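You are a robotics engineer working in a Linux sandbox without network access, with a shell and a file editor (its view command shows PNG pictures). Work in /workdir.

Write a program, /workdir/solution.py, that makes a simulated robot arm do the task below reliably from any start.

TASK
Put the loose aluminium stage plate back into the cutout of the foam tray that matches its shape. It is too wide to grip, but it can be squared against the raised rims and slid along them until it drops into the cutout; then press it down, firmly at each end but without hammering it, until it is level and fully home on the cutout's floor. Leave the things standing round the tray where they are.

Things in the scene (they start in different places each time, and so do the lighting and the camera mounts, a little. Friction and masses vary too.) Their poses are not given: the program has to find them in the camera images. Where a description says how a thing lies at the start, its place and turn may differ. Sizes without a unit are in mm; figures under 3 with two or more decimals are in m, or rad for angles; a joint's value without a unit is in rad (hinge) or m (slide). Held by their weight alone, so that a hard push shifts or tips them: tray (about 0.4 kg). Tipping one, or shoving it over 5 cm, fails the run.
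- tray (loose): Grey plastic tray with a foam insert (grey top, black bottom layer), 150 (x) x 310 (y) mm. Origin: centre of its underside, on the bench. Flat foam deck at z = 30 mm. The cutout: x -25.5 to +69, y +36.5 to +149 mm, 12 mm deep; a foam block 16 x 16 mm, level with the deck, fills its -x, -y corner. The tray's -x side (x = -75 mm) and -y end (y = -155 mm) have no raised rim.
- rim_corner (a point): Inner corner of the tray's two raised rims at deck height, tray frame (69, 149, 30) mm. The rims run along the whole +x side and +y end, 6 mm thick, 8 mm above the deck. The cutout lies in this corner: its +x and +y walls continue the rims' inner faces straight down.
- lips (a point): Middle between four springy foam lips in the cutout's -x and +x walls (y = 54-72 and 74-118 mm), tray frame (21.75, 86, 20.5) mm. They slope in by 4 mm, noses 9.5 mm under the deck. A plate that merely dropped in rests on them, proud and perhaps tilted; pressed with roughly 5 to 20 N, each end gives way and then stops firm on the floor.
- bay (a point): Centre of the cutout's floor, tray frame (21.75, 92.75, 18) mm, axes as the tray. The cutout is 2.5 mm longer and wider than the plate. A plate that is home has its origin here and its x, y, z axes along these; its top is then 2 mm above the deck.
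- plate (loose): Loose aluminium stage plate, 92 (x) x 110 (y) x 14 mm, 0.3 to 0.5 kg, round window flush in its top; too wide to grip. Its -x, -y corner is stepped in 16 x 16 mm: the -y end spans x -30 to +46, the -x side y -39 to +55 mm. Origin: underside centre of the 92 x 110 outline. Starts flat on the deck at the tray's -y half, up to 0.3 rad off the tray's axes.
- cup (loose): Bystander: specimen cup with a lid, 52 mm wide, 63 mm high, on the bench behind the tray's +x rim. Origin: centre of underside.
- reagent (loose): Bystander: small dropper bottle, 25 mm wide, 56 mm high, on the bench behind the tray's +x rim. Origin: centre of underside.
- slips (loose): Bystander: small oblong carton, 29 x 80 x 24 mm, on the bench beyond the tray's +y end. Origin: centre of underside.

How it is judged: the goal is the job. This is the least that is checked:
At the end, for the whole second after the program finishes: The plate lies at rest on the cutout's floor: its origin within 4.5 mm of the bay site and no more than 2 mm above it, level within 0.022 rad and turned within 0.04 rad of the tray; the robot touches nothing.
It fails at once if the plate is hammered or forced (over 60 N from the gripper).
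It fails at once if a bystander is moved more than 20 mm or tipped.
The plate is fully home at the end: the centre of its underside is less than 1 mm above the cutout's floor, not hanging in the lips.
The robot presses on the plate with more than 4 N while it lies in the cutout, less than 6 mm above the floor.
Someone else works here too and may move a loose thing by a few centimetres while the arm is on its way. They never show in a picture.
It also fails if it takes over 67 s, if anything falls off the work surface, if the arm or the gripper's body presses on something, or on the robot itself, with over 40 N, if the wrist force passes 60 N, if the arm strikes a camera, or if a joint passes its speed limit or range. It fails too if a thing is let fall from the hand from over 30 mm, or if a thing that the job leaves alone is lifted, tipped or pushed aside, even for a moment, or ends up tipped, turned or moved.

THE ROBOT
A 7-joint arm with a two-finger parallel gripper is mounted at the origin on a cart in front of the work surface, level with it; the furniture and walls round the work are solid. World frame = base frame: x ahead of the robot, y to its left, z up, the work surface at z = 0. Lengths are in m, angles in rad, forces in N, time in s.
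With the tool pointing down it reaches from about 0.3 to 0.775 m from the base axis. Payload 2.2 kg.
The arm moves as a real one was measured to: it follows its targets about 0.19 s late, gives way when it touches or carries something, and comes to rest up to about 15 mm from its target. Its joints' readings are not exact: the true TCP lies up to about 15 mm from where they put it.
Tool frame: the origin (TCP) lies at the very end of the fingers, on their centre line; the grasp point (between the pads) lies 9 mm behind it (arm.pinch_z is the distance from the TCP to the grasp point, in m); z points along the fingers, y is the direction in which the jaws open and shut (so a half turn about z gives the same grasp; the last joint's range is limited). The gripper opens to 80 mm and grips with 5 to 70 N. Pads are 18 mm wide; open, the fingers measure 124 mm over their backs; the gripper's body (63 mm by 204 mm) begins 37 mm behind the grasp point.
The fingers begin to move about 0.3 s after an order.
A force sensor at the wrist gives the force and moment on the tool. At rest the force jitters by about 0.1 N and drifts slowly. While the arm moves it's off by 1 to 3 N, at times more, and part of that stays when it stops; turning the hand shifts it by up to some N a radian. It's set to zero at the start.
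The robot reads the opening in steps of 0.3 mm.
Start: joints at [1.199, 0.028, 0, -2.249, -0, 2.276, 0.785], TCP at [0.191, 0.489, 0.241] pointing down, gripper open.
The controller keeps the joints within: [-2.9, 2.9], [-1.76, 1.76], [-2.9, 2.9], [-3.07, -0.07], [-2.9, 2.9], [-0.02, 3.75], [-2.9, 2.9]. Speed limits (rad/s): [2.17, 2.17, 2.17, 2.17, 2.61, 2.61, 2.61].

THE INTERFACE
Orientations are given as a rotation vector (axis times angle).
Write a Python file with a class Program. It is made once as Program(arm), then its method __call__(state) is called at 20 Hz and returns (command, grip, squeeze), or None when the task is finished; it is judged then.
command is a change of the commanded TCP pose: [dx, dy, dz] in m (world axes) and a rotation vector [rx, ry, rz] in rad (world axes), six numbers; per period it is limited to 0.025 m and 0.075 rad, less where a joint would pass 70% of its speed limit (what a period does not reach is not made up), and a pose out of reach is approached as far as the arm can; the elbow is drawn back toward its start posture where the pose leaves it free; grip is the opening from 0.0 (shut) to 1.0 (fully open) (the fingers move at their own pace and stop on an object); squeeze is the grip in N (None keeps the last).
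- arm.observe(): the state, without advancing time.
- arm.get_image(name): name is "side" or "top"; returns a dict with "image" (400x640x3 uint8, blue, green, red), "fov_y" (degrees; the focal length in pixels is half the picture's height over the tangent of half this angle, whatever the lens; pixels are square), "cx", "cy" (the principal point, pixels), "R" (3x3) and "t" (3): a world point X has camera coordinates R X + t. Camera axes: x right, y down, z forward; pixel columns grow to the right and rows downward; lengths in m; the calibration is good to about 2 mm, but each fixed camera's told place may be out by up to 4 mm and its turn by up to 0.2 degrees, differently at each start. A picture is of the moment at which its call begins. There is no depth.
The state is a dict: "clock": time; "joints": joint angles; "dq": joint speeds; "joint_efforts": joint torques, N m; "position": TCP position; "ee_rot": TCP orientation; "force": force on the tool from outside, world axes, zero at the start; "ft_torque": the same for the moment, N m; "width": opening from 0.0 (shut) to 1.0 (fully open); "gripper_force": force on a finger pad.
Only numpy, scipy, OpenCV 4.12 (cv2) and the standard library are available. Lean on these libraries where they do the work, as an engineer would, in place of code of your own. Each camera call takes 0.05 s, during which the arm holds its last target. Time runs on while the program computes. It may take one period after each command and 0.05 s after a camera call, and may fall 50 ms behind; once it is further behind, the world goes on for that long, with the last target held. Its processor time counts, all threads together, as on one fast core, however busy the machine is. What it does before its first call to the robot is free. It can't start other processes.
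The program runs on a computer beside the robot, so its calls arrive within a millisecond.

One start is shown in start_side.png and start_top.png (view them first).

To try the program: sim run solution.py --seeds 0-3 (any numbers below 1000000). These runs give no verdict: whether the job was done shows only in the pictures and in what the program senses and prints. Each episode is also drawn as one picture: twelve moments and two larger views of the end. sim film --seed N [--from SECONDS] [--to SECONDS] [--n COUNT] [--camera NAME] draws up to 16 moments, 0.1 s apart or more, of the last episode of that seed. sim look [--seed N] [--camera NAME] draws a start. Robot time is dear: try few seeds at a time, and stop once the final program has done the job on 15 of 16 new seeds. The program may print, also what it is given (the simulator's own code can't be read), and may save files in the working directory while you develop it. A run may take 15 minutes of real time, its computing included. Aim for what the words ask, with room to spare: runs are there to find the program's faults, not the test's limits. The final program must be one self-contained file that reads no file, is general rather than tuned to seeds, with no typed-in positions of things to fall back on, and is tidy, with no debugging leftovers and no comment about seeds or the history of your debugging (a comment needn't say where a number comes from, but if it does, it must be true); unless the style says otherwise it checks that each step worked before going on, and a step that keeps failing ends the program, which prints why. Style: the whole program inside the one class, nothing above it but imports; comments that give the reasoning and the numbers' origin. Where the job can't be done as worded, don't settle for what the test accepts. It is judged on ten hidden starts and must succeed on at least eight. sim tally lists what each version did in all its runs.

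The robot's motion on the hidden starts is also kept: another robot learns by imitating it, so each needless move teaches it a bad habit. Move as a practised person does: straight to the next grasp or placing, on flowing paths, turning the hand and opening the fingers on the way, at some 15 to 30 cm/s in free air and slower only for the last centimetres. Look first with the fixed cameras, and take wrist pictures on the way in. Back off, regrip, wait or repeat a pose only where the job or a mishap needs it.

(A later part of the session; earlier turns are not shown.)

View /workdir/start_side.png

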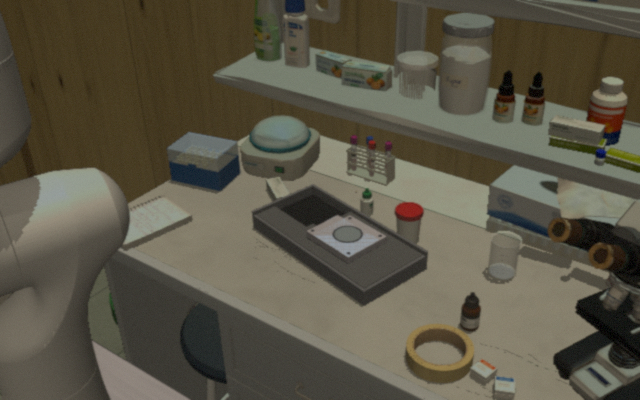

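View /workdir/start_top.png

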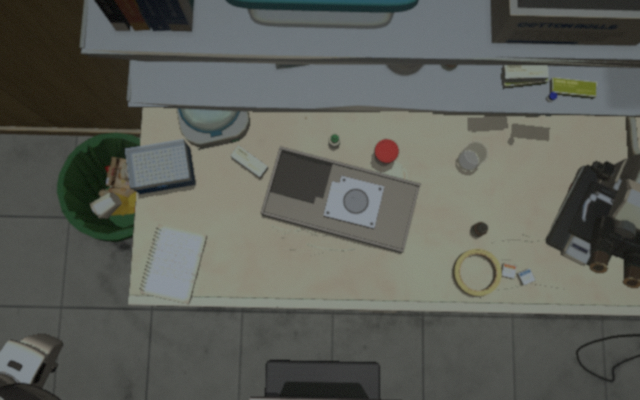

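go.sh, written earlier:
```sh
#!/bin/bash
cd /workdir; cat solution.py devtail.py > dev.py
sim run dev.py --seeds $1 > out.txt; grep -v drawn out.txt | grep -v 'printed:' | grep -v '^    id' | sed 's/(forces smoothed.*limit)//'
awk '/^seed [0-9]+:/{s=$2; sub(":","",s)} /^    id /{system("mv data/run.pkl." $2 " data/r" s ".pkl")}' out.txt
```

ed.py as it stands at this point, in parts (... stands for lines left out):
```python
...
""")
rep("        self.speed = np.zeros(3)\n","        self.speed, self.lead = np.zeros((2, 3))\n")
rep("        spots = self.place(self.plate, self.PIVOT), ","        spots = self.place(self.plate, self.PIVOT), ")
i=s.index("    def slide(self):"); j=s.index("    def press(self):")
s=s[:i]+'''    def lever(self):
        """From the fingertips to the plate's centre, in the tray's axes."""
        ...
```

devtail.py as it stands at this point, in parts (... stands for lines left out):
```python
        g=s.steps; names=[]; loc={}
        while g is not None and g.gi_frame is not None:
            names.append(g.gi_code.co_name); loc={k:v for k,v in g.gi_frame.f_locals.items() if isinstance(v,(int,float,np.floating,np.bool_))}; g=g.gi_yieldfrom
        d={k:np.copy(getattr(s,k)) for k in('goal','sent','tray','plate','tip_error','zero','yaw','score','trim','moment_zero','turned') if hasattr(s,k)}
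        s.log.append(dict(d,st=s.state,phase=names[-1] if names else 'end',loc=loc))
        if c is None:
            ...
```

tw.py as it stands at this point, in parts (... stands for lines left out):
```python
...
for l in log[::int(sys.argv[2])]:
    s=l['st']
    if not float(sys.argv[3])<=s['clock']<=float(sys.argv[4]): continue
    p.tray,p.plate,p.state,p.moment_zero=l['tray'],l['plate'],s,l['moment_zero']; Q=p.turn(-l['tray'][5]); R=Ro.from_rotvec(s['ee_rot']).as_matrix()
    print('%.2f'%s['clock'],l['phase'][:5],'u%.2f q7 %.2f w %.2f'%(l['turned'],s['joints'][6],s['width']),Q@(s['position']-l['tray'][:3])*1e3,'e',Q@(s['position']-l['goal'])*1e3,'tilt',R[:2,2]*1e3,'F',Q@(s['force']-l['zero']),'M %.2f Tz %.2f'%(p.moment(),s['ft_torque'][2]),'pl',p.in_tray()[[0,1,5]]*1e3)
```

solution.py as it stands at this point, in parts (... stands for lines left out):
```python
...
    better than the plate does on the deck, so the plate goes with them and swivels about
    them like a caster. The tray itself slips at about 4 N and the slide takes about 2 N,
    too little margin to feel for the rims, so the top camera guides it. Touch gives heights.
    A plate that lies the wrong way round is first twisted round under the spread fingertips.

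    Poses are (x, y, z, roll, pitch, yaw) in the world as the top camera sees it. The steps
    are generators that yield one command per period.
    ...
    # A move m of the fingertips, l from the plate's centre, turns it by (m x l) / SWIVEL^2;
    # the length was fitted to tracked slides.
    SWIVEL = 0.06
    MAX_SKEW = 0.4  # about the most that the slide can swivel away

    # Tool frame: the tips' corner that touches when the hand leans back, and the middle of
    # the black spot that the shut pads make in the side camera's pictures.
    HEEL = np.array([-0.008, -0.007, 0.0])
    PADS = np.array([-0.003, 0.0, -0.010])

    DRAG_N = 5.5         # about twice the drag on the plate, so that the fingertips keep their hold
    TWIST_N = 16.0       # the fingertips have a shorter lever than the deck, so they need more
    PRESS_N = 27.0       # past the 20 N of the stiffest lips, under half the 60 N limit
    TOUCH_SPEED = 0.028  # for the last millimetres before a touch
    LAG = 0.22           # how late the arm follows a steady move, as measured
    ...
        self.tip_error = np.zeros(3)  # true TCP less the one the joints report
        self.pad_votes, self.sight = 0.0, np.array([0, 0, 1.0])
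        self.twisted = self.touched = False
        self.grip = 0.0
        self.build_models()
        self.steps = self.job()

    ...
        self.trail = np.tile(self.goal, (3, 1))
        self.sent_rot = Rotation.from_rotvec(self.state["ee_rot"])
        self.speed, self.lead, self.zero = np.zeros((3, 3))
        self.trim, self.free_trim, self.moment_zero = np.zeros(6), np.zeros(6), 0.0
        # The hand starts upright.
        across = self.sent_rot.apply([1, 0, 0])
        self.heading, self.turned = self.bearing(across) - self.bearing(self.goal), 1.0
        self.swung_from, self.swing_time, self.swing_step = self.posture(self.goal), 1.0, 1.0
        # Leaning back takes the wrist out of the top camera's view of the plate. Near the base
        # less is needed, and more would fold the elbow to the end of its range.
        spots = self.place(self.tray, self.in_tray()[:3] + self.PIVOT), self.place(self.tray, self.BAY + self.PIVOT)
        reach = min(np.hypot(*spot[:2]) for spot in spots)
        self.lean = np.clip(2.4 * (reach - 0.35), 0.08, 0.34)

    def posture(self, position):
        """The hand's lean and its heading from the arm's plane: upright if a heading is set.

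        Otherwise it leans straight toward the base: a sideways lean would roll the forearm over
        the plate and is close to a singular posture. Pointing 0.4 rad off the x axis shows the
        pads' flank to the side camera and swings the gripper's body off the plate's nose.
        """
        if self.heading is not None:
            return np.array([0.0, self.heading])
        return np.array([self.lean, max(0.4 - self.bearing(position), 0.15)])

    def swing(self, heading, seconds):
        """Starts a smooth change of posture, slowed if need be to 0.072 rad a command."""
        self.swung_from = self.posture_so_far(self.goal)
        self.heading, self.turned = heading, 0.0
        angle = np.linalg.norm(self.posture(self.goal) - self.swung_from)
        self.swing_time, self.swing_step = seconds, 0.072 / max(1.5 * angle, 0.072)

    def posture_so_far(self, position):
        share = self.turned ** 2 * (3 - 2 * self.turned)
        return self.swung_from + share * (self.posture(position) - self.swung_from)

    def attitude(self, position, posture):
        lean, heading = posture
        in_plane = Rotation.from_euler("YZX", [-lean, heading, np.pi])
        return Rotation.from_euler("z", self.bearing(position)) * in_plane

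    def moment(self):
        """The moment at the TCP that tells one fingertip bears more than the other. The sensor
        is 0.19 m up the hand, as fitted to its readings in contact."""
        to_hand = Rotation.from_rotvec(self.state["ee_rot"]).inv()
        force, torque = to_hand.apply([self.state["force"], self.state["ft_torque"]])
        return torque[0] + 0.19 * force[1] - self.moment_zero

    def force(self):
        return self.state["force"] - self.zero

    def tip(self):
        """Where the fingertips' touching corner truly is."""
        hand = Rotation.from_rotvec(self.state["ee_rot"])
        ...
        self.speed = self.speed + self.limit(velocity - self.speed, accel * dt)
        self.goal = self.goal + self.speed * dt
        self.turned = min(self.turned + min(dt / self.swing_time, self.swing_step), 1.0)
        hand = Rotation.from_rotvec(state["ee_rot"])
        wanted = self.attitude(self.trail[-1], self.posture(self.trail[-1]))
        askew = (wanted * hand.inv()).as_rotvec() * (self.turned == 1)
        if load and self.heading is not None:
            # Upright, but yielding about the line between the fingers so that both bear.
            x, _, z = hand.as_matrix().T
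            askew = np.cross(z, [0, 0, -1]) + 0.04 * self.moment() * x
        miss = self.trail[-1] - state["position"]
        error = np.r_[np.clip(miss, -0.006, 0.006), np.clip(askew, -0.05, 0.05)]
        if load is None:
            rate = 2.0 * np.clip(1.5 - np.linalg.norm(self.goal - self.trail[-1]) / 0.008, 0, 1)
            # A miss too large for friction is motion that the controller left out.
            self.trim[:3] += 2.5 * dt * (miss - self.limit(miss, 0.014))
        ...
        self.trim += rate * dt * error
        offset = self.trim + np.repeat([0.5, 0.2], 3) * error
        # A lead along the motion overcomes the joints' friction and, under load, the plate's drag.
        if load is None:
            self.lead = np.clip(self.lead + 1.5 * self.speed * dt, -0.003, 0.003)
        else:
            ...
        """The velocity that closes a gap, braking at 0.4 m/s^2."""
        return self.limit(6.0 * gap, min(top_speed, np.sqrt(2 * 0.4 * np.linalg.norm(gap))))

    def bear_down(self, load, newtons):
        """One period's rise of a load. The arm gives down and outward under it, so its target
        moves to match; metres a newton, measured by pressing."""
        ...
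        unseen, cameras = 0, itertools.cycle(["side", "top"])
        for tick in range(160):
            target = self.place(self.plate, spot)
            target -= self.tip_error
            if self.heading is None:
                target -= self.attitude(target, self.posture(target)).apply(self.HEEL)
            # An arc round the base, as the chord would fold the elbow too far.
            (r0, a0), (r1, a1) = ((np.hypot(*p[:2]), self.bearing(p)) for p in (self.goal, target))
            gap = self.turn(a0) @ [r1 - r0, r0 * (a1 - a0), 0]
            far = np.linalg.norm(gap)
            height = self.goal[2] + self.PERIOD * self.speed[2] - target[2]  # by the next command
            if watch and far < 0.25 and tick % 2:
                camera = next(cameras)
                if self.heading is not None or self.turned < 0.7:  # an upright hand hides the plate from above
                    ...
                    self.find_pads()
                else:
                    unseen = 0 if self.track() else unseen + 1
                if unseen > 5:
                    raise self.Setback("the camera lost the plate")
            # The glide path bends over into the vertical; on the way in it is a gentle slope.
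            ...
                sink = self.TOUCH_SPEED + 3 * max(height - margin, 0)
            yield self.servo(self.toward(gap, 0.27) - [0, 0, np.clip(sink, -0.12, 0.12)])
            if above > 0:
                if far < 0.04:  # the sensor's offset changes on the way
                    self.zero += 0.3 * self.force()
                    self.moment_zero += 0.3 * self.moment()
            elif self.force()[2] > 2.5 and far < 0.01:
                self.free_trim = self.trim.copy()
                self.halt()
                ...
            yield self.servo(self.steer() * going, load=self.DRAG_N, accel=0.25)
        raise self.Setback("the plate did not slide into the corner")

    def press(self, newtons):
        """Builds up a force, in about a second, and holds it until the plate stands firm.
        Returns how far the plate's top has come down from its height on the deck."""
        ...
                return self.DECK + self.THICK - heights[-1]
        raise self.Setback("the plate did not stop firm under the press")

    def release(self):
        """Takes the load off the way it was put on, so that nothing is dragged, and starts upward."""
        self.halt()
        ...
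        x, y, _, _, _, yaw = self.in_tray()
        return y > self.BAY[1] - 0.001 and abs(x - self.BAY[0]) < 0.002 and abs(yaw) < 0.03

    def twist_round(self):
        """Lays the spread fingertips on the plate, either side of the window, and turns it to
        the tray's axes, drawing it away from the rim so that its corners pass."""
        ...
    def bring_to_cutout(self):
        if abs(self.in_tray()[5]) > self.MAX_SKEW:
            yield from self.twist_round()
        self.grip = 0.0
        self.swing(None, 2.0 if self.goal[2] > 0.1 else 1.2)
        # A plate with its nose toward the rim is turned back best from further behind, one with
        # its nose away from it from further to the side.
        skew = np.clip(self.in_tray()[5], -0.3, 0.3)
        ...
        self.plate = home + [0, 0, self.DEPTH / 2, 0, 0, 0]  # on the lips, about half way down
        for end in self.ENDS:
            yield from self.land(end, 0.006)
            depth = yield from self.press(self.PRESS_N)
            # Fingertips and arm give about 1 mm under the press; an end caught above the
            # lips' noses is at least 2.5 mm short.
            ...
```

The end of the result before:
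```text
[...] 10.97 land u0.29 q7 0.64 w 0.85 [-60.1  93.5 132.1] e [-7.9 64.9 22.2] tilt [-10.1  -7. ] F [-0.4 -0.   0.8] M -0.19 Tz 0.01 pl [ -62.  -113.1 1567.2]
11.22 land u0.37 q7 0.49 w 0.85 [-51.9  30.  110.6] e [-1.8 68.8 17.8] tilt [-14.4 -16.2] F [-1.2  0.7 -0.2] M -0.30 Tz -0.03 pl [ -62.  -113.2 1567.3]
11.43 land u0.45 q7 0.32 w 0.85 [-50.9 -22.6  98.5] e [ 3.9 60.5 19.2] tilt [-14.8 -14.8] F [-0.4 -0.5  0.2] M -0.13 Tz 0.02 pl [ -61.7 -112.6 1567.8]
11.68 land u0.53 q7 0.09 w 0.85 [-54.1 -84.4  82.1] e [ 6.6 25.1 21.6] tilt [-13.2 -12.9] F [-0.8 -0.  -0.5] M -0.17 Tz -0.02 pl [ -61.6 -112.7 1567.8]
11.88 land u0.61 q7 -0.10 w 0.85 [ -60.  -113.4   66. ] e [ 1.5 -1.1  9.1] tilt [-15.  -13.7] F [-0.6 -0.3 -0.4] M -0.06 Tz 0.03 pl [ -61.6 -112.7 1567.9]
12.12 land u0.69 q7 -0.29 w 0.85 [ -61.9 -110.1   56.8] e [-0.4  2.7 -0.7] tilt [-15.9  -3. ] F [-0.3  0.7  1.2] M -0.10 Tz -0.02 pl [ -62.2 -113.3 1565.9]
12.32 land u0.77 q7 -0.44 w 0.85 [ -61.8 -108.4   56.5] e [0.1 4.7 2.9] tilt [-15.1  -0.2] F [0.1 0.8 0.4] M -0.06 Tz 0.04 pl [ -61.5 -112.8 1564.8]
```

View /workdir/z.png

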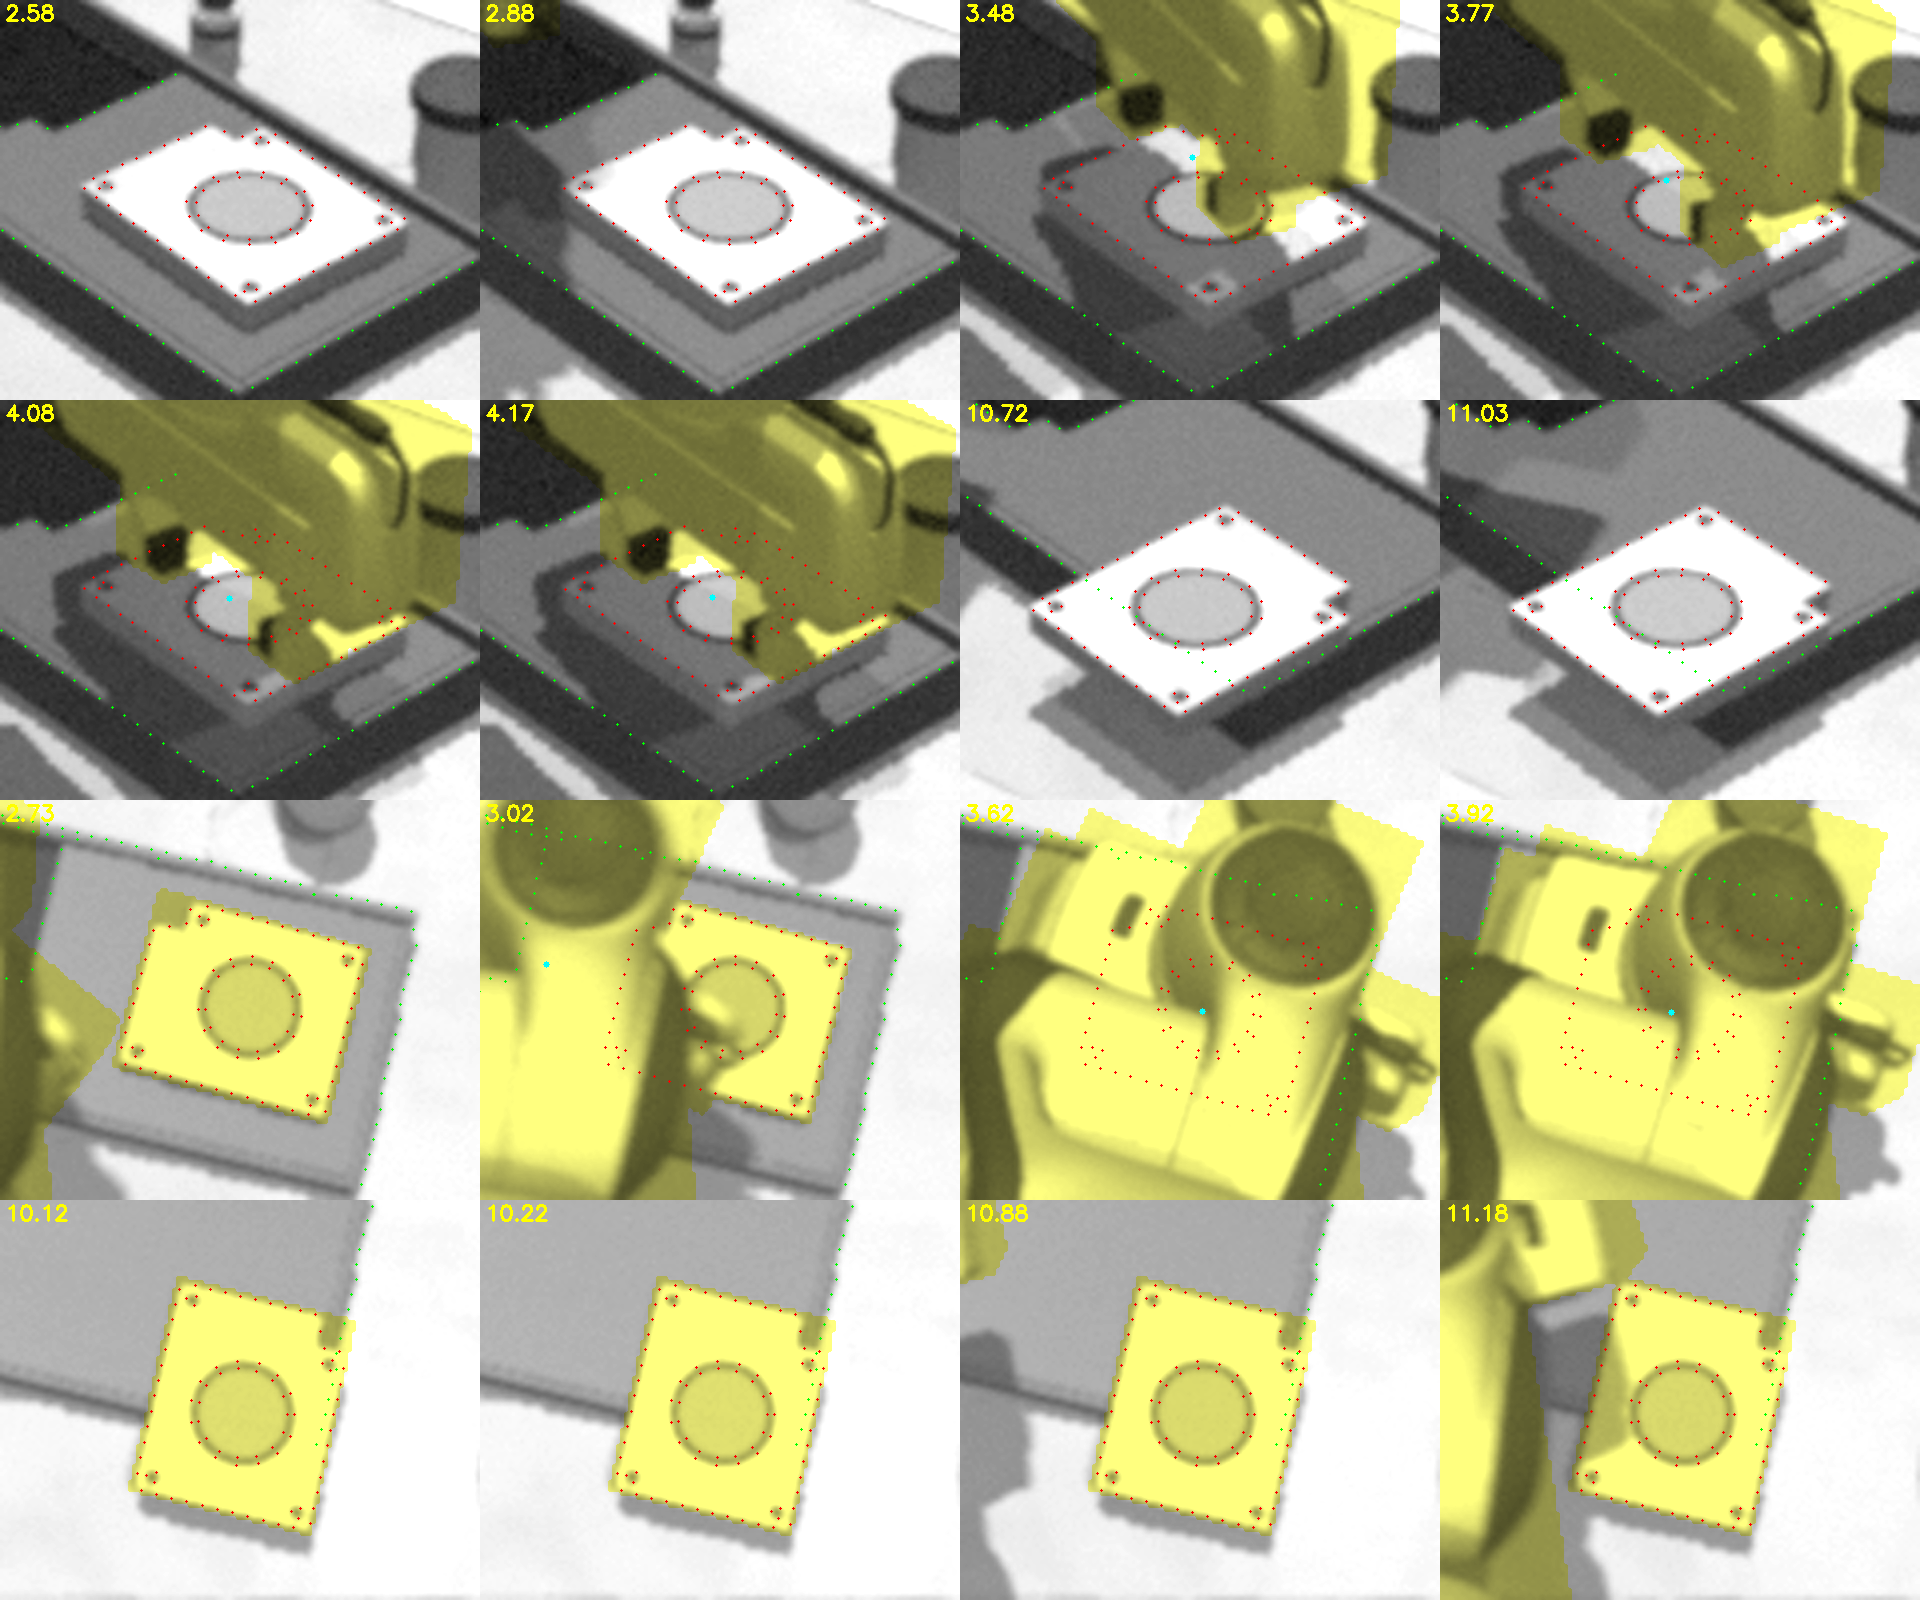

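```bash
cd /workdir && python3 - <<'E'
s=open('solution.py').read(); old=open('v14.py').read()
def rep(a,b):
    global s
    assert s.count(a)==1,a
    s=s.replace(a,b)
def between(a,b,new):
    global s
    i=s.index(a); j=s.index(b,i); s=s[:i]+new+s[j:]
rep("    A plate that lies the wrong way round is first twisted round under the spread fingertips.\n",
    "    A plate that lies the wrong way round is first twisted round with the fingers spread.\n")
rep("    TWIST_N = 16.0       # the fingertips have a shorter lever than the deck, so they need more\n",
    "    TWIST_N = 8.0        # more, as one fingertip must also hold against the other's push\n")
rep("    MAX_SKEW = 0.4  # about the most that the slide can swivel away\n","")
rep("""    DRAG_N = 5.5 """,'''    # Twisting: two stiff fingertips never bear evenly on the top, so the hand is rolled. One
    # finger holds the top at HOLD; the other hangs 7 mm lower and pushes the plate's +y end.
    # At the heading POISE from the plate's, that finger comes down 12 mm clear of the end.
    HOLD = np.array([-0.028, 0.041, THICK])
    SPREAD, ROLL, POISE = 0.06, -0.115, 0.59 - np.pi / 2

    DRAG_N = 5.5 ''')
between("        self.trim, self.free_trim, self.moment_zero","        # Leaning back",'''        self.trim, self.free_trim = np.zeros(6), np.zeros(6)
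        self.swung_from = np.array([0, self.hand_yaw() - self.bearing(self.goal), 0])  # upright
        self.turned = 0.0
        self.swing(None, 2.0)
''')
between("    def posture(self","    def force(self)",'''    def posture(self, position):
        """The hand's lean, its heading from the arm's plane and its roll.

        Unless it is twisting, it leans straight toward the base: a sideways lean would roll the
        forearm over the plate and is close to a singular posture. A yaw of 0.4 rad shows the
        pads' flank to the side camera and swings the gripper's body off the plate's nose.
        """
        if self.twist_yaw is not None:
            return np.array([0, self.twist_yaw - self.bearing(position), self.ROLL])
        return np.array([self.lean, max(0.4 - self.bearing(position), 0.15), 0])

    def swing(self, twist_yaw, seconds):
        """Starts a smooth change to the twisting posture at a yaw or, with None, to the leaning
        one. It takes longer than asked if it would pass the limit of 0.075 rad a command."""
        self.swung_from = self.posture_so_far(self.goal)
        self.twist_yaw, self.turned = twist_yaw, 0.0
        angle = np.linalg.norm(self.posture(self.goal) - self.swung_from)
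        self.swing_time, self.swing_step = seconds, 0.072 / max(1.5 * angle, 0.072)

    def posture_so_far(self, position):
        share = self.turned ** 2 * (3 - 2 * self.turned)
        return self.swung_from + share * (self.posture(position) - self.swung_from)

    def attitude(self, position, posture):
        lean, heading, roll = posture
        return Rotation.from_euler("z", self.bearing(position)) * Rotation.from_euler(
            "YZX", [-lean, heading, np.pi + roll])

    def hand_yaw(self):
        """Counted from -2.4 rad on, where the last joint's range ends."""
        yaw = self.bearing(Rotation.from_rotvec(self.state["ee_rot"]).apply([1, 0, 0]))
        return (yaw + 2.4) % (2 * np.pi) - 2.4

''')
rep("""        self.grip = 0.0
        self.build""","""        self.grip, self.twist_yaw = 0.0, None
        self.build""")
between("    def tip(self)","    def servo",'''    def heel(self):
        """The point of the fingertips that touches the plate's top, in the tool frame."""
        return self.HEEL if self.twist_yaw is None else np.array([0, self.SPREAD / 2, 0])

    def tip(self):
        """Where that point truly is."""
        hand = Rotation.from_rotvec(self.state["ee_rot"])
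        return self.state["position"] + hand.apply(self.heel()) + self.tip_error

''')
between("        hand = Rotation.from_rotvec(state[\"ee_rot\"])\n        wanted","        if load is None:\n            rate",'''        wanted = self.attitude(self.trail[-1], self.posture(self.trail[-1]))
        askew = (wanted * Rotation.from_rotvec(state["ee_rot"]).inv()).as_rotvec()
        miss = self.trail[-1] - state["position"]
        error = np.r_[np.clip(miss, -0.006, 0.006), np.clip(askew, -0.05, 0.05) * (self.turned == 1)]
''')
between("    def bear_down","    def halt","")
i=old.index("    def press(self)"); between("    def press(self","    def release",old[i:old.index("    def release",i)])
rep("self.press(self.PRESS_N)","self.press()")
rep("""            target -= self.tip_error
            if self.heading is None:
                target -= self.attitude(target, self.posture(target)).apply(self.HEEL)
""","""            target -= self.tip_error + self.attitude(target, self.posture(target)).apply(self.heel())
""")
between("            if watch and far < 0.25","                if unseen > 5",'''            if watch and far < 0.25 and self.turned > 0.6 and tick % 2:
                camera = next(cameras)
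                if self.twist_yaw is not None:  # the upright hand comes to hide the plate from above
                    unseen = 0 if self.track(camera) else unseen + (camera == "side")
                    self.twist_yaw = self.poised_yaw()
                elif camera == "side" and far > 0.005 and not (self.touched or self.twisted):
                    self.find_pads()
                else:
                    unseen = 0 if self.track() else unseen + 1
''')
rep("""                if far < 0.04:  # the sensor's offset changes on the way
                    self.zero += 0.3 * self.force()
                    self.moment_zero += 0.3 * self.moment()
""","""                self.zero += 0.3 * self.force() * (far < 0.04)  # the sensor's offset changes on the way
""")
between("    def twist_round","        # A plate with its nose toward",'''    def poised_yaw(self):
        return self.tray[5] + self.in_tray()[5] + self.POISE

    def twist(self):
        """Turns the plate clockwise to the tray's axes, watched by the side camera."""
        # The corners sweep a circle of 72 mm, so the centre is drawn 90 mm from the rim.
        clear = self.place(self.tray, [-0.021, min(self.in_tray()[1], -0.055), self.DECK])
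        centre, tip, yaw, missed = self.plate[:3].copy(), self.tip(), self.hand_yaw(), 0
        self.swing(yaw - self.in_tray()[5], 1.0)
        for tick in range(140):
            # Between pictures the plate goes with the hand.
            spin = self.hand_yaw() - yaw
            self.plate[:2] = (self.tip() + self.turn(spin) @ (self.plate[:3] - tip))[:2]
            self.plate[5] += spin
            tip, yaw = self.tip(), self.hand_yaw()
            if tick % 4 == 3:
                missed = 0 if self.track("side") else missed + 1
            skew = self.in_tray()[5]
            if self.turned == 1 and abs(skew) < 0.08 and not missed:
                return
            if missed > 2 or np.linalg.norm((self.plate[:3] - centre)[:2]) > 0.03:
                raise self.Setback("the plate did not stay with the fingers in the twist")
            if self.turned < 0.85:
                self.twist_yaw = yaw - skew
            # The hand circles the plate's centre. Its goal is ahead by the arm's lag, and by
            # 0.4 of that again for the lag of the loop below.
            centre += self.limit(clear - centre, 0.04 * self.PERIOD)
            ahead = self.posture_so_far(self.goal)[1] + self.bearing(self.goal) - yaw
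            radius = self.turn(1.4 * ahead) @ (self.state["position"] - self.plate[:3])
            yield self.servo(10 * (centre + radius - self.goal) * [1, 1, 0], load=self.TWIST_N)
        raise self.Setback("the plate did not turn with the fingers")

    def turn_round(self):
        self.grip = self.SPREAD / 0.08
        self.swing(self.poised_yaw(), 2.6)
        yield from self.land(self.HOLD, 0.014, watch=True)
        self.track("side")
        before, start = self.plate.copy(), self.tip()
        yield from self.twist()
        if not self.touched:
            # The plate has turned about the true fingertip, which shows the TCP's error.
            spin = self.turn(self.plate[5] - before[5])
            shift = self.plate[:3] - self.tip() - spin @ (before[:3] - start)
            self.tip_error = self.tip_error + np.r_[
                np.linalg.solve((np.eye(3) - spin)[:2, :2], shift[:2]), self.DECK + self.THICK - start[2]]
            self.twisted = True
        yield from self.release()
        yield from self.glide(self.goal + [0, 0, 0.025], within=0.012)  # the low finger must clear the top

    def bring_to_cutout(self):
        if self.in_tray()[5] > 0.6:
            yield from self.turn_round()
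        if self.twist_yaw is not None:
            self.grip = 0.0
            self.swing(None, 1.2)
''')
open('solution.py','w').write(s)
d=open('devtail.py').read().replace("'moment_zero',","")
open('devtail.py','w').write(d)
t=open('tw.py').read().replace(",p.moment_zero=","=").replace(",l['moment_zero']","").replace("'M %.2f Tz %.2f'%(p.moment(),s['ft_torque'][2])","'yaw %.2f roll %.0f'%(p.hand_yaw(),R[2,1]*1e3)").replace("'tilt',R[:2,2]*1e3,","")
open('tw.py','w').write(t)
E
./go.sh 100; python3 tw.py 100 3 2.5 13.5; python3 show.py 100 300 3.5 12 >/dev/null
```

View /workdir/z.png

```text
seed 100: stopped at 0.25 s: the program stopped with an error, or used up its computing time (0.25 s, 0.15 s of it while the program computed)
  peaks : {'wrist_N': 0.04, 'joint_speed': 0.0}
    Traceback (most recent call last):
      File "/workdir/dev.py", line 712, in __call__
        try: c=super().__call__(st)
               ~~~~~~~~~~~~~~~~^^^^
      File "/workdir/dev.py", line 68, in __call__
        command = next(self.steps, None)
      File "/workdir/dev.py", line 700, in job
        yield from super().job()
      File "/workdir/dev.py", line 673, in job
        self.start_servo()
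        ~~~~~~~~~~~~~~~~^^
      File "/workdir/dev.py", line 321, in start_servo
        self.swing(None, 2.0)
        ~~~~~~~~~~^^^^^^^^^^^
      File "/workdir/dev.py", line 342, in swing
        self.swung_from = self.posture_so_far(self.goal)
                          ~~~~~~~~~~~~~~~~~~~^^^^^^^^^^^
      File "/workdir/dev.py", line 349, in posture_so_far
        return self.swung_from + share * (self.posture(position) - self.swung_from)
                                          ~~~~~~~~~~~~^^^^^^^^^^
      File "/workdir/dev.py", line 337, in posture
        return np.array([self.lean, max(0.4 - self.bearing(position), 0.15), 0])
                         ^^^^^^^^^
    AttributeError: 'Program' object has no attribute 'lean'. Did you mean: 'lead'?
    Traceback (most recent call last):
      File "/workdir/dev.py", line 723, in __call__
        print('tray0',s.log[0]['tray'][[0,1,5]]*1e3,'plate shift',([l for l in s.log if l['phase']!='land'][0]['plate']-s.log[0]['plate'])[[0,1,5]]*1e3,'moved',(s.tray-s.log[0]['tray'])[[0,1,5]]*1e3,'end',s.in_tray()[[0,1,5]]*1e3,'tiperr',s.tip_error*1e3,round(float(np.max(s.pad_votes)),2),'maxtrim',np.abs([l['trim'][:3] for l in s.log if l['phase']=='land']).max(0)*1e3,'depth',np.array(getattr(s,'depths',[]))*1e3,'final',getattr(s,'final',np.zeros(1))*1e3,'q4 %.2f'%min(l['st']['joints'][3] for l in s.log))
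                                                                                                                                                                                                                                                                                                             ~~~~~~~~~~~~~~~~~~~~~~~~~~~~~~~~~~~~~~~~~~~~~~~~~~~~~~~~~~~~~~~~^^^
    ValueError: zero-size array to reduction operation maximum which has no identity
1 run
2.62 land u0.71 q7 -1.52 w 0.85 [-36.8 121.2 121.8] e [-23.5  62.2  17.1] F [0.  1.4 0. ] yaw 2.44 roll -18 pl [   3.5  -74.4 3108.2]
2.83 land u0.76 q7 -1.70 w 0.85 [-19.3  73.2 110.1] e [-17.6  66.9  17.5] F [1.4 1.7 0.4] yaw 2.51 roll -17 pl [   3.6  -74.4 3108.3]
3.08 land u0.81 q7 -1.89 w 0.85 [-4.7  9.7 95.2] e [-8.7 58.5 18.3] F [0.3 1.  0.3] yaw 2.57 roll -18 pl [   3.4  -74.1 3108.9]
3.27 land u0.85 q7 -2.04 w 0.85 [ -0.7 -40.8  82. ] e [-4.4 30.1 19.5] F [0.3 0.  0.1] yaw 2.62 roll -19 pl [   3.3  -74.2 3108.2]
3.52 land u0.90 q7 -2.19 w 0.85 [ -1.2 -73.7  64.8] e [-4.6  0.2  9.8] F [0.3 0.1 0.4] yaw 2.69 roll -17 pl [   3.4  -74.4 3109.1]
3.73 land u0.95 q7 -2.26 w 0.85 [ -2.4 -71.1  57. ] e [-5.8  3.2  7.6] F [-0.1  0.5  0.1] yaw 2.77 roll -9 pl [   3.4  -74.4 3109.1]
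3.98 land u0.99 q7 -2.33 w 0.85 [ -2.8 -70.   51.6] e [-6.2  4.4  9.2] F [-0.2  0.5 -0. ] yaw 2.83 roll -1 pl [   3.5  -74.4 3109.9]
4.22 twist u1.00 q7 -2.36 w 0.85 [ -1.8 -73.2  48.6] e [ 0.2 -0.   0. ] F [-3.1  1.1  6.8] yaw 2.86 roll 3 pl [   4.1  -74.3 3124.4]
4.38 twist u1.00 q7 -2.36 w 0.85 [ -1.1 -73.3  48.4] e [ 0.8 -0.2 -0.1] F [-4.3  1.2  9.6] yaw 2.87 roll 2 pl [   4.1  -74.3 3124.4]
4.53 twist u1.00 q7 -2.36 w 0.85 [ -0.2 -73.6  48.1] e [ 1.7 -0.5 -0.5] F [-5.2  2.2 15.4] yaw 2.88 roll -3 pl [   4.1  -74.3 3124.4]
4.67 twist u0.03 q7 -2.35 w 0.85 [ -0.4 -73.5  47.6] e [ 5.3 -0.3 -0.9] F [-6.   1.  20.4] yaw 2.88 roll -10 pl [   4.1  -74.3 3124.4]
4.83 twist u0.08 q7 -2.34 w 0.85 [ -0.6 -73.3  47.5] e [11.  -0.2 -1.1] F [-0.  -0.1 16.8] yaw 2.88 roll -17 pl [   4.1  -74.3 3124.4]
4.97 twist u0.12 q7 -2.32 w 0.85 [ -1.6 -73.2  47.5] e [16.1 -0.1 -1.1] F [ 3.   1.3 15.8] yaw 2.86 roll -17 pl [   4.1  -74.3 3124.4]
5.12 twist u0.17 q7 -2.29 w 0.85 [ -4.  -73.3  47.4] e [18.4 -0.1 -1.2] F [ 5.4  1.2 16.2] yaw 2.82 roll -10 pl [   4.1  -74.3 3124.4]
5.28 twist u0.22 q7 -2.22 w 0.85 [ -8.  -73.6  47.7] e [16.2 -0.5 -0.9] F [ 5.1  0.4 16.5] yaw 2.74 roll -2 pl [   4.1  -74.3 3124.4]
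5.42 twist u0.26 q7 -2.11 w 0.85 [-11.2 -74.1  47.6] e [13.5 -0.9 -0.9] F [ 3.7  0.4 16.7] yaw 2.63 roll -3 pl [   4.1  -74.3 3124.4]
5.58 twist u0.31 q7 -1.98 w 0.85 [-13.4 -74.3  47.3] e [11.6 -1.1 -1.2] F [ 2.1 -0.  19.2] yaw 2.49 roll -8 pl [   4.1  -74.3 3124.4]
5.72 twist u0.35 q7 -1.83 w 0.85 [-18.6 -71.3  47.6] e [ 6.4  1.8 -1. ] F [-0.7  0.6 15.8] yaw 2.32 roll -12 pl [   4.1  -74.3 3124.4]
5.88 twist u0.40 q7 -1.69 w 0.85 [-22.6 -68.5  47.4] e [ 2.5  4.6 -1.1] F [ 2.   1.5 16.5] yaw 2.14 roll -2 pl [   4.1  -74.3 3124.4]
6.03 twist u0.45 q7 -1.53 w 0.85 [-23.1 -73.4  47.5] e [ 2.  -0.3 -1.1] F [ 0.6  1.5 16.5] yaw 1.94 roll -1 pl [   4.1  -74.3 3124.4]
6.17 twist u0.49 q7 -1.34 w 0.85 [-24.5 -71.5  47.5] e [ 0.5  1.6 -1. ] F [-3.4  2.7 18.6] yaw 1.74 roll -2 pl [   4.1  -74.3 3124.4]
6.33 twist u0.54 q7 -1.15 w 0.85 [-25.9 -64.6  47.8] e [-0.8  8.6 -0.7] F [ 0.8  4.4 11.4] yaw 1.53 roll -1 pl [   4.1  -74.3 3124.4]
6.47 twist u0.58 q7 -0.97 w 0.85 [-26.  -64.9  47.7] e [-1.   8.2 -0.8] F [ 0.4  4.  13.6] yaw 1.32 roll 3 pl [   4.1  -74.3 3124.4]
6.62 twist u0.63 q7 -0.78 w 0.85 [-24.3 -68.6  47.3] e [ 0.7  4.5 -1.2] F [ 0.8  3.3 14.7] yaw 1.10 roll 15 pl [   4.1  -74.3 3124.4]
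6.78 twist u0.68 q7 -0.59 w 0.85 [-23.3 -70.9  47.1] e [ 1.8  2.3 -1.4] F [ 1.6  2.9 14.4] yaw 0.89 roll 22 pl [   4.1  -74.3 3124.4]
6.92 twist u0.72 q7 -0.40 w 0.85 [-22.9 -71.   47. ] e [ 2.2  2.1 -1.5] F [ 2.7  3.4 15. ] yaw 0.69 roll 26 pl [   4.1  -74.3 3124.4]
7.08 twist u0.77 q7 -0.21 w 0.85 [-22.9 -71.5  46.9] e [ 2.2  1.6 -1.6] F [ 3.2  2.1 14.6] yaw 0.50 roll 30 pl [   4.1  -74.3 3124.4]
7.22 twist u0.81 q7 -0.04 w 0.85 [-22.9 -72.7  46.8] e [ 2.2  0.4 -1.7] F [ 3.6  2.8 16.1] yaw 0.33 roll 34 pl [   4.1  -74.3 3124.4]
7.38 twist u0.86 q7 0.11 w 0.85 [-22.6 -74.   46.7] e [ 2.5 -0.8 -1.9] F [ 3.5  2.2 15.9] yaw 0.17 roll 37 pl [   4.1  -74.3 3124.4]
7.53 twist u0.91 q7 0.25 w 0.85 [-21.8 -74.8  46.6] e [ 3.2 -1.7 -1.9] F [ 4.   1.9 16.6] yaw 0.04 roll 39 pl [   4.1  -74.3 3124.4]
7.67 twist u0.95 q7 0.35 w 0.85 [-21.4 -75.4  46.8] e [ 3.7 -2.3 -1.8] F [ 3.9  0.8 16.6] yaw -0.07 roll 35 pl [   4.1  -74.3 3124.4]
7.83 twist u1.00 q7 0.43 w 0.85 [-21.9 -76.   47. ] e [ 3.1 -2.8 -1.5] F [ 4.2 -0.1 16.9] yaw -0.15 roll 29 pl [   4.1  -74.3 3124.4]
8.03 relea u1.00 q7 0.50 w 0.85 [-22.6 -76.2  46.9] e [-0.2 -0.1 -0.1] F [ 4.   0.2 16.5] yaw -0.20 roll 30 pl [ -60.3 -112.9 1580.7]
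8.18 relea u1.00 q7 0.53 w 0.85 [-22.4 -76.3  47. ] e [-0.  -0.2 -1.8] F [-0.2 -0.  17.5] yaw -0.22 roll 31 pl [ -60.3 -112.9 1580.7]
8.32 relea u1.00 q7 0.53 w 0.85 [-21.6 -76.3  47.9] e [ 0.9 -0.3 -8.4] F [-0.3 -1.2  2. ] yaw -0.24 roll 18 pl [ -60.3 -112.9 1580.7]
8.47 glide u1.00 q7 0.54 w 0.85 [-20.4 -75.9  50. ] e [  2.    0.1 -24.3] F [-0.9 -0.2 -0.5] yaw -0.24 roll 10 pl [ -60.3 -112.9 1580.7]
8.62 glide u1.00 q7 0.57 w 0.85 [-18.5 -74.7  58.5] e [  5.1  -3.2 -41.9] F [-1.2 -0.6 -1.1] yaw -0.24 roll 12 pl [ -60.3 -112.9 1580.7]
8.78 glide u1.00 q7 0.62 w 0.85 [-15.9 -69.7  79.3] e [ 12.6 -16.  -39.6] F [-0.5 -0.5 -1.1] yaw -0.23 roll 10 pl [ -60.3 -112.9 1580.7]
8.93 glide u1.00 q7 0.67 w 0.85 [-15.9 -60.5 105.9] e [ 20.9 -37.3 -22.9] F [-0.7 -0.6  1.3] yaw -0.21 roll 5 pl [ -60.3 -112.9 1580.7]
9.07 glide u1.00 q7 0.70 w 0.85 [-23.4 -38.8 123.3] e [ 23.1 -51.3 -11.4] F [-1.2 -1.8  1.3] yaw -0.17 roll -1 pl [ -60.3 -112.9 1580.7]
9.22 glide u1.00 q7 0.73 w 0.85 [-35.8  -2.3 129.2] e [ 20.4 -50.5 -11.4] F [-1.3 -0.8  0. ] yaw -0.10 roll -4 pl [ -60.3 -112.9 1580.7]
9.38 glide u1.00 q7 0.76 w 0.85 [-47.7  35.9 133.1] e [ 18.2 -48.1 -13.4] F [-1.1  0.2 -0.9] yaw -0.03 roll -4 pl [ -60.3 -112.9 1580.7]
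9.53 glide u1.00 q7 0.78 w 0.85 [-58.4  71.5 139.8] e [ 16.8 -46.6 -12.3] F [-0.8  0.2 -0.7] yaw 0.05 roll -6 pl [ -60.3 -112.9 1580.7]
9.68 glide u1.00 q7 0.78 w 0.85 [-70.6 105.5 146.9] e [ 11.6 -38.3  -9.4] F [-1.  -0.4 -0.5] yaw 0.12 roll -9 pl [ -60.3 -112.9 1580.7]
9.82 glide u1.00 q7 0.79 w 0.85 [-80.5 135.1 152.9] e [  5.6 -23.4  -5.9] F [-1.6 -0.2  0.1] yaw 0.18 roll -10 pl [ -60.3 -112.9 1580.7]
9.97 glide u1.00 q7 0.79 w 0.85 [-86.2 155.3 157.1] e [ 1.4 -8.2 -2.4] F [-1.9  0.7  0.1] yaw 0.22 roll -11 pl [ -60.3 -112.9 1580.7]
10.18 stand u1.00 q7 0.79 w 0.85 [-88.4 164.6 159.8] e [-0.6  0.3  0.1] F [-1.1  0.  -0. ] yaw 0.25 roll -10 pl [ -62.  -113.1 1568.2]
10.43 land u0.05 q7 0.79 w 0.85 [-88.9 165.  159.8] e [-5.3 11.1  4.9] F [-1.2 -0.3 -0.1] yaw 0.25 roll -8 pl [ -62.  -113.2 1567.6]
10.57 land u0.13 q7 0.79 w 0.85 [-87.2 160.8 158.5] e [-12.1  29.6  13.9] F [-1.5  0.2  0.5] yaw 0.24 roll -7 pl [ -62.  -113.2 1567.6]
10.78 land u0.21 q7 0.74 w 0.85 [-76.6 134.3 148.1] e [-15.7  52.4  22.4] F [-1.5  0.1  0.5] yaw 0.24 roll -3 pl [ -61.7 -112.7 1567.6]
10.97 land u0.29 q7 0.64 w 0.85 [-60.1  93.5 132.1] e [-7.9 64.9 22.2] F [-0.4 -0.   0.8] yaw 0.26 roll 4 pl [ -62.  -113.1 1567.2]
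11.22 land u0.37 q7 0.49 w 0.85 [-51.9  30.  110.6] e [-1.8 68.8 17.8] F [-1.2  0.7 -0.2] yaw 0.29 roll 11 pl [ -62.  -113.2 1567.3]
11.43 land u0.45 q7 0.32 w 0.85 [-50.9 -22.6  98.5] e [ 3.9 60.5 19.2] F [-0.4 -0.5  0.2] yaw 0.34 roll 9 pl [ -61.7 -112.6 1567.8]
11.68 land u0.53 q7 0.09 w 0.85 [-54.1 -84.4  82.1] e [ 6.6 25.1 21.6] F [-0.8 -0.  -0.5] yaw 0.43 roll 6 pl [ -61.6 -112.7 1567.8]
11.88 land u0.61 q7 -0.10 w 0.85 [ -60.  -113.4   66. ] e [ 1.5 -1.1  9.1] F [-0.6 -0.3 -0.4] yaw 0.56 roll 4 pl [ -61.6 -112.7 1567.9]
12.12 land u0.69 q7 -0.29 w 0.85 [ -61.9 -110.1   56.8] e [-0.4  2.7 -0.7] F [-0.3  0.7  1.2] yaw 0.75 roll -9 pl [ -62.2 -113.3 1565.9]
12.32 land u0.77 q7 -0.44 w 0.85 [ -61.8 -108.4   56.5] e [0.1 4.7 2.9] F [0.1 0.8 0.4] yaw 0.91 roll -12 pl [ -61.5 -112.8 1564.8]
12.57 land u0.85 q7 -0.61 w 0.85 [ -61.5 -114.7   56.1] e [ 0.5 -1.5  9.5] F [0.4 0.7 0.8] yaw 1.08 roll -10 pl [ -61.5 -112.9 1568. ]
12.78 land u0.93 q7 -0.70 w 0.85 [ -61.8 -113.5   50.9] e [-0.1 -0.3  9.9] F [ 0.3  0.2 -0.1] yaw 1.20 roll -9 pl [ -62.  -113.6 1568.2]
13.03 twist u1.00 q7 -0.78 w 0.85 [ -61.3 -114.4   47.7] e [ 0.1 -1.2 -0.1] F [-2.7  0.5  7.2] yaw 1.29 roll -4 pl [ -60.6 -112.8 1582.6]
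13.18 twist u1.00 q7 -0.80 w 0.85 [ -60.8 -115.1   47.2] e [ 0.6 -1.9 -0.6] F [-3.5 -0.1 11.8] yaw 1.31 roll 5 pl [ -60.6 -112.8 1582.6]
13.32 twist u1.00 q7 -0.81 w 0.85 [ -60.7 -115.    46.9] e [ 0.7 -1.8 -0.9] F [-3.1 -0.3 19.3] yaw 1.32 roll 17 pl [ -60.6 -112.8 1582.6]
13.47 twist u0.09 q7 -0.81 w 0.85 [ -60.7 -114.9   46.9] e [-5.1 -1.8 -0.9] F [-1.6 -0.6 17.5] yaw 1.32 roll 17 pl [ -60.6 -112.8 1582.6]
```

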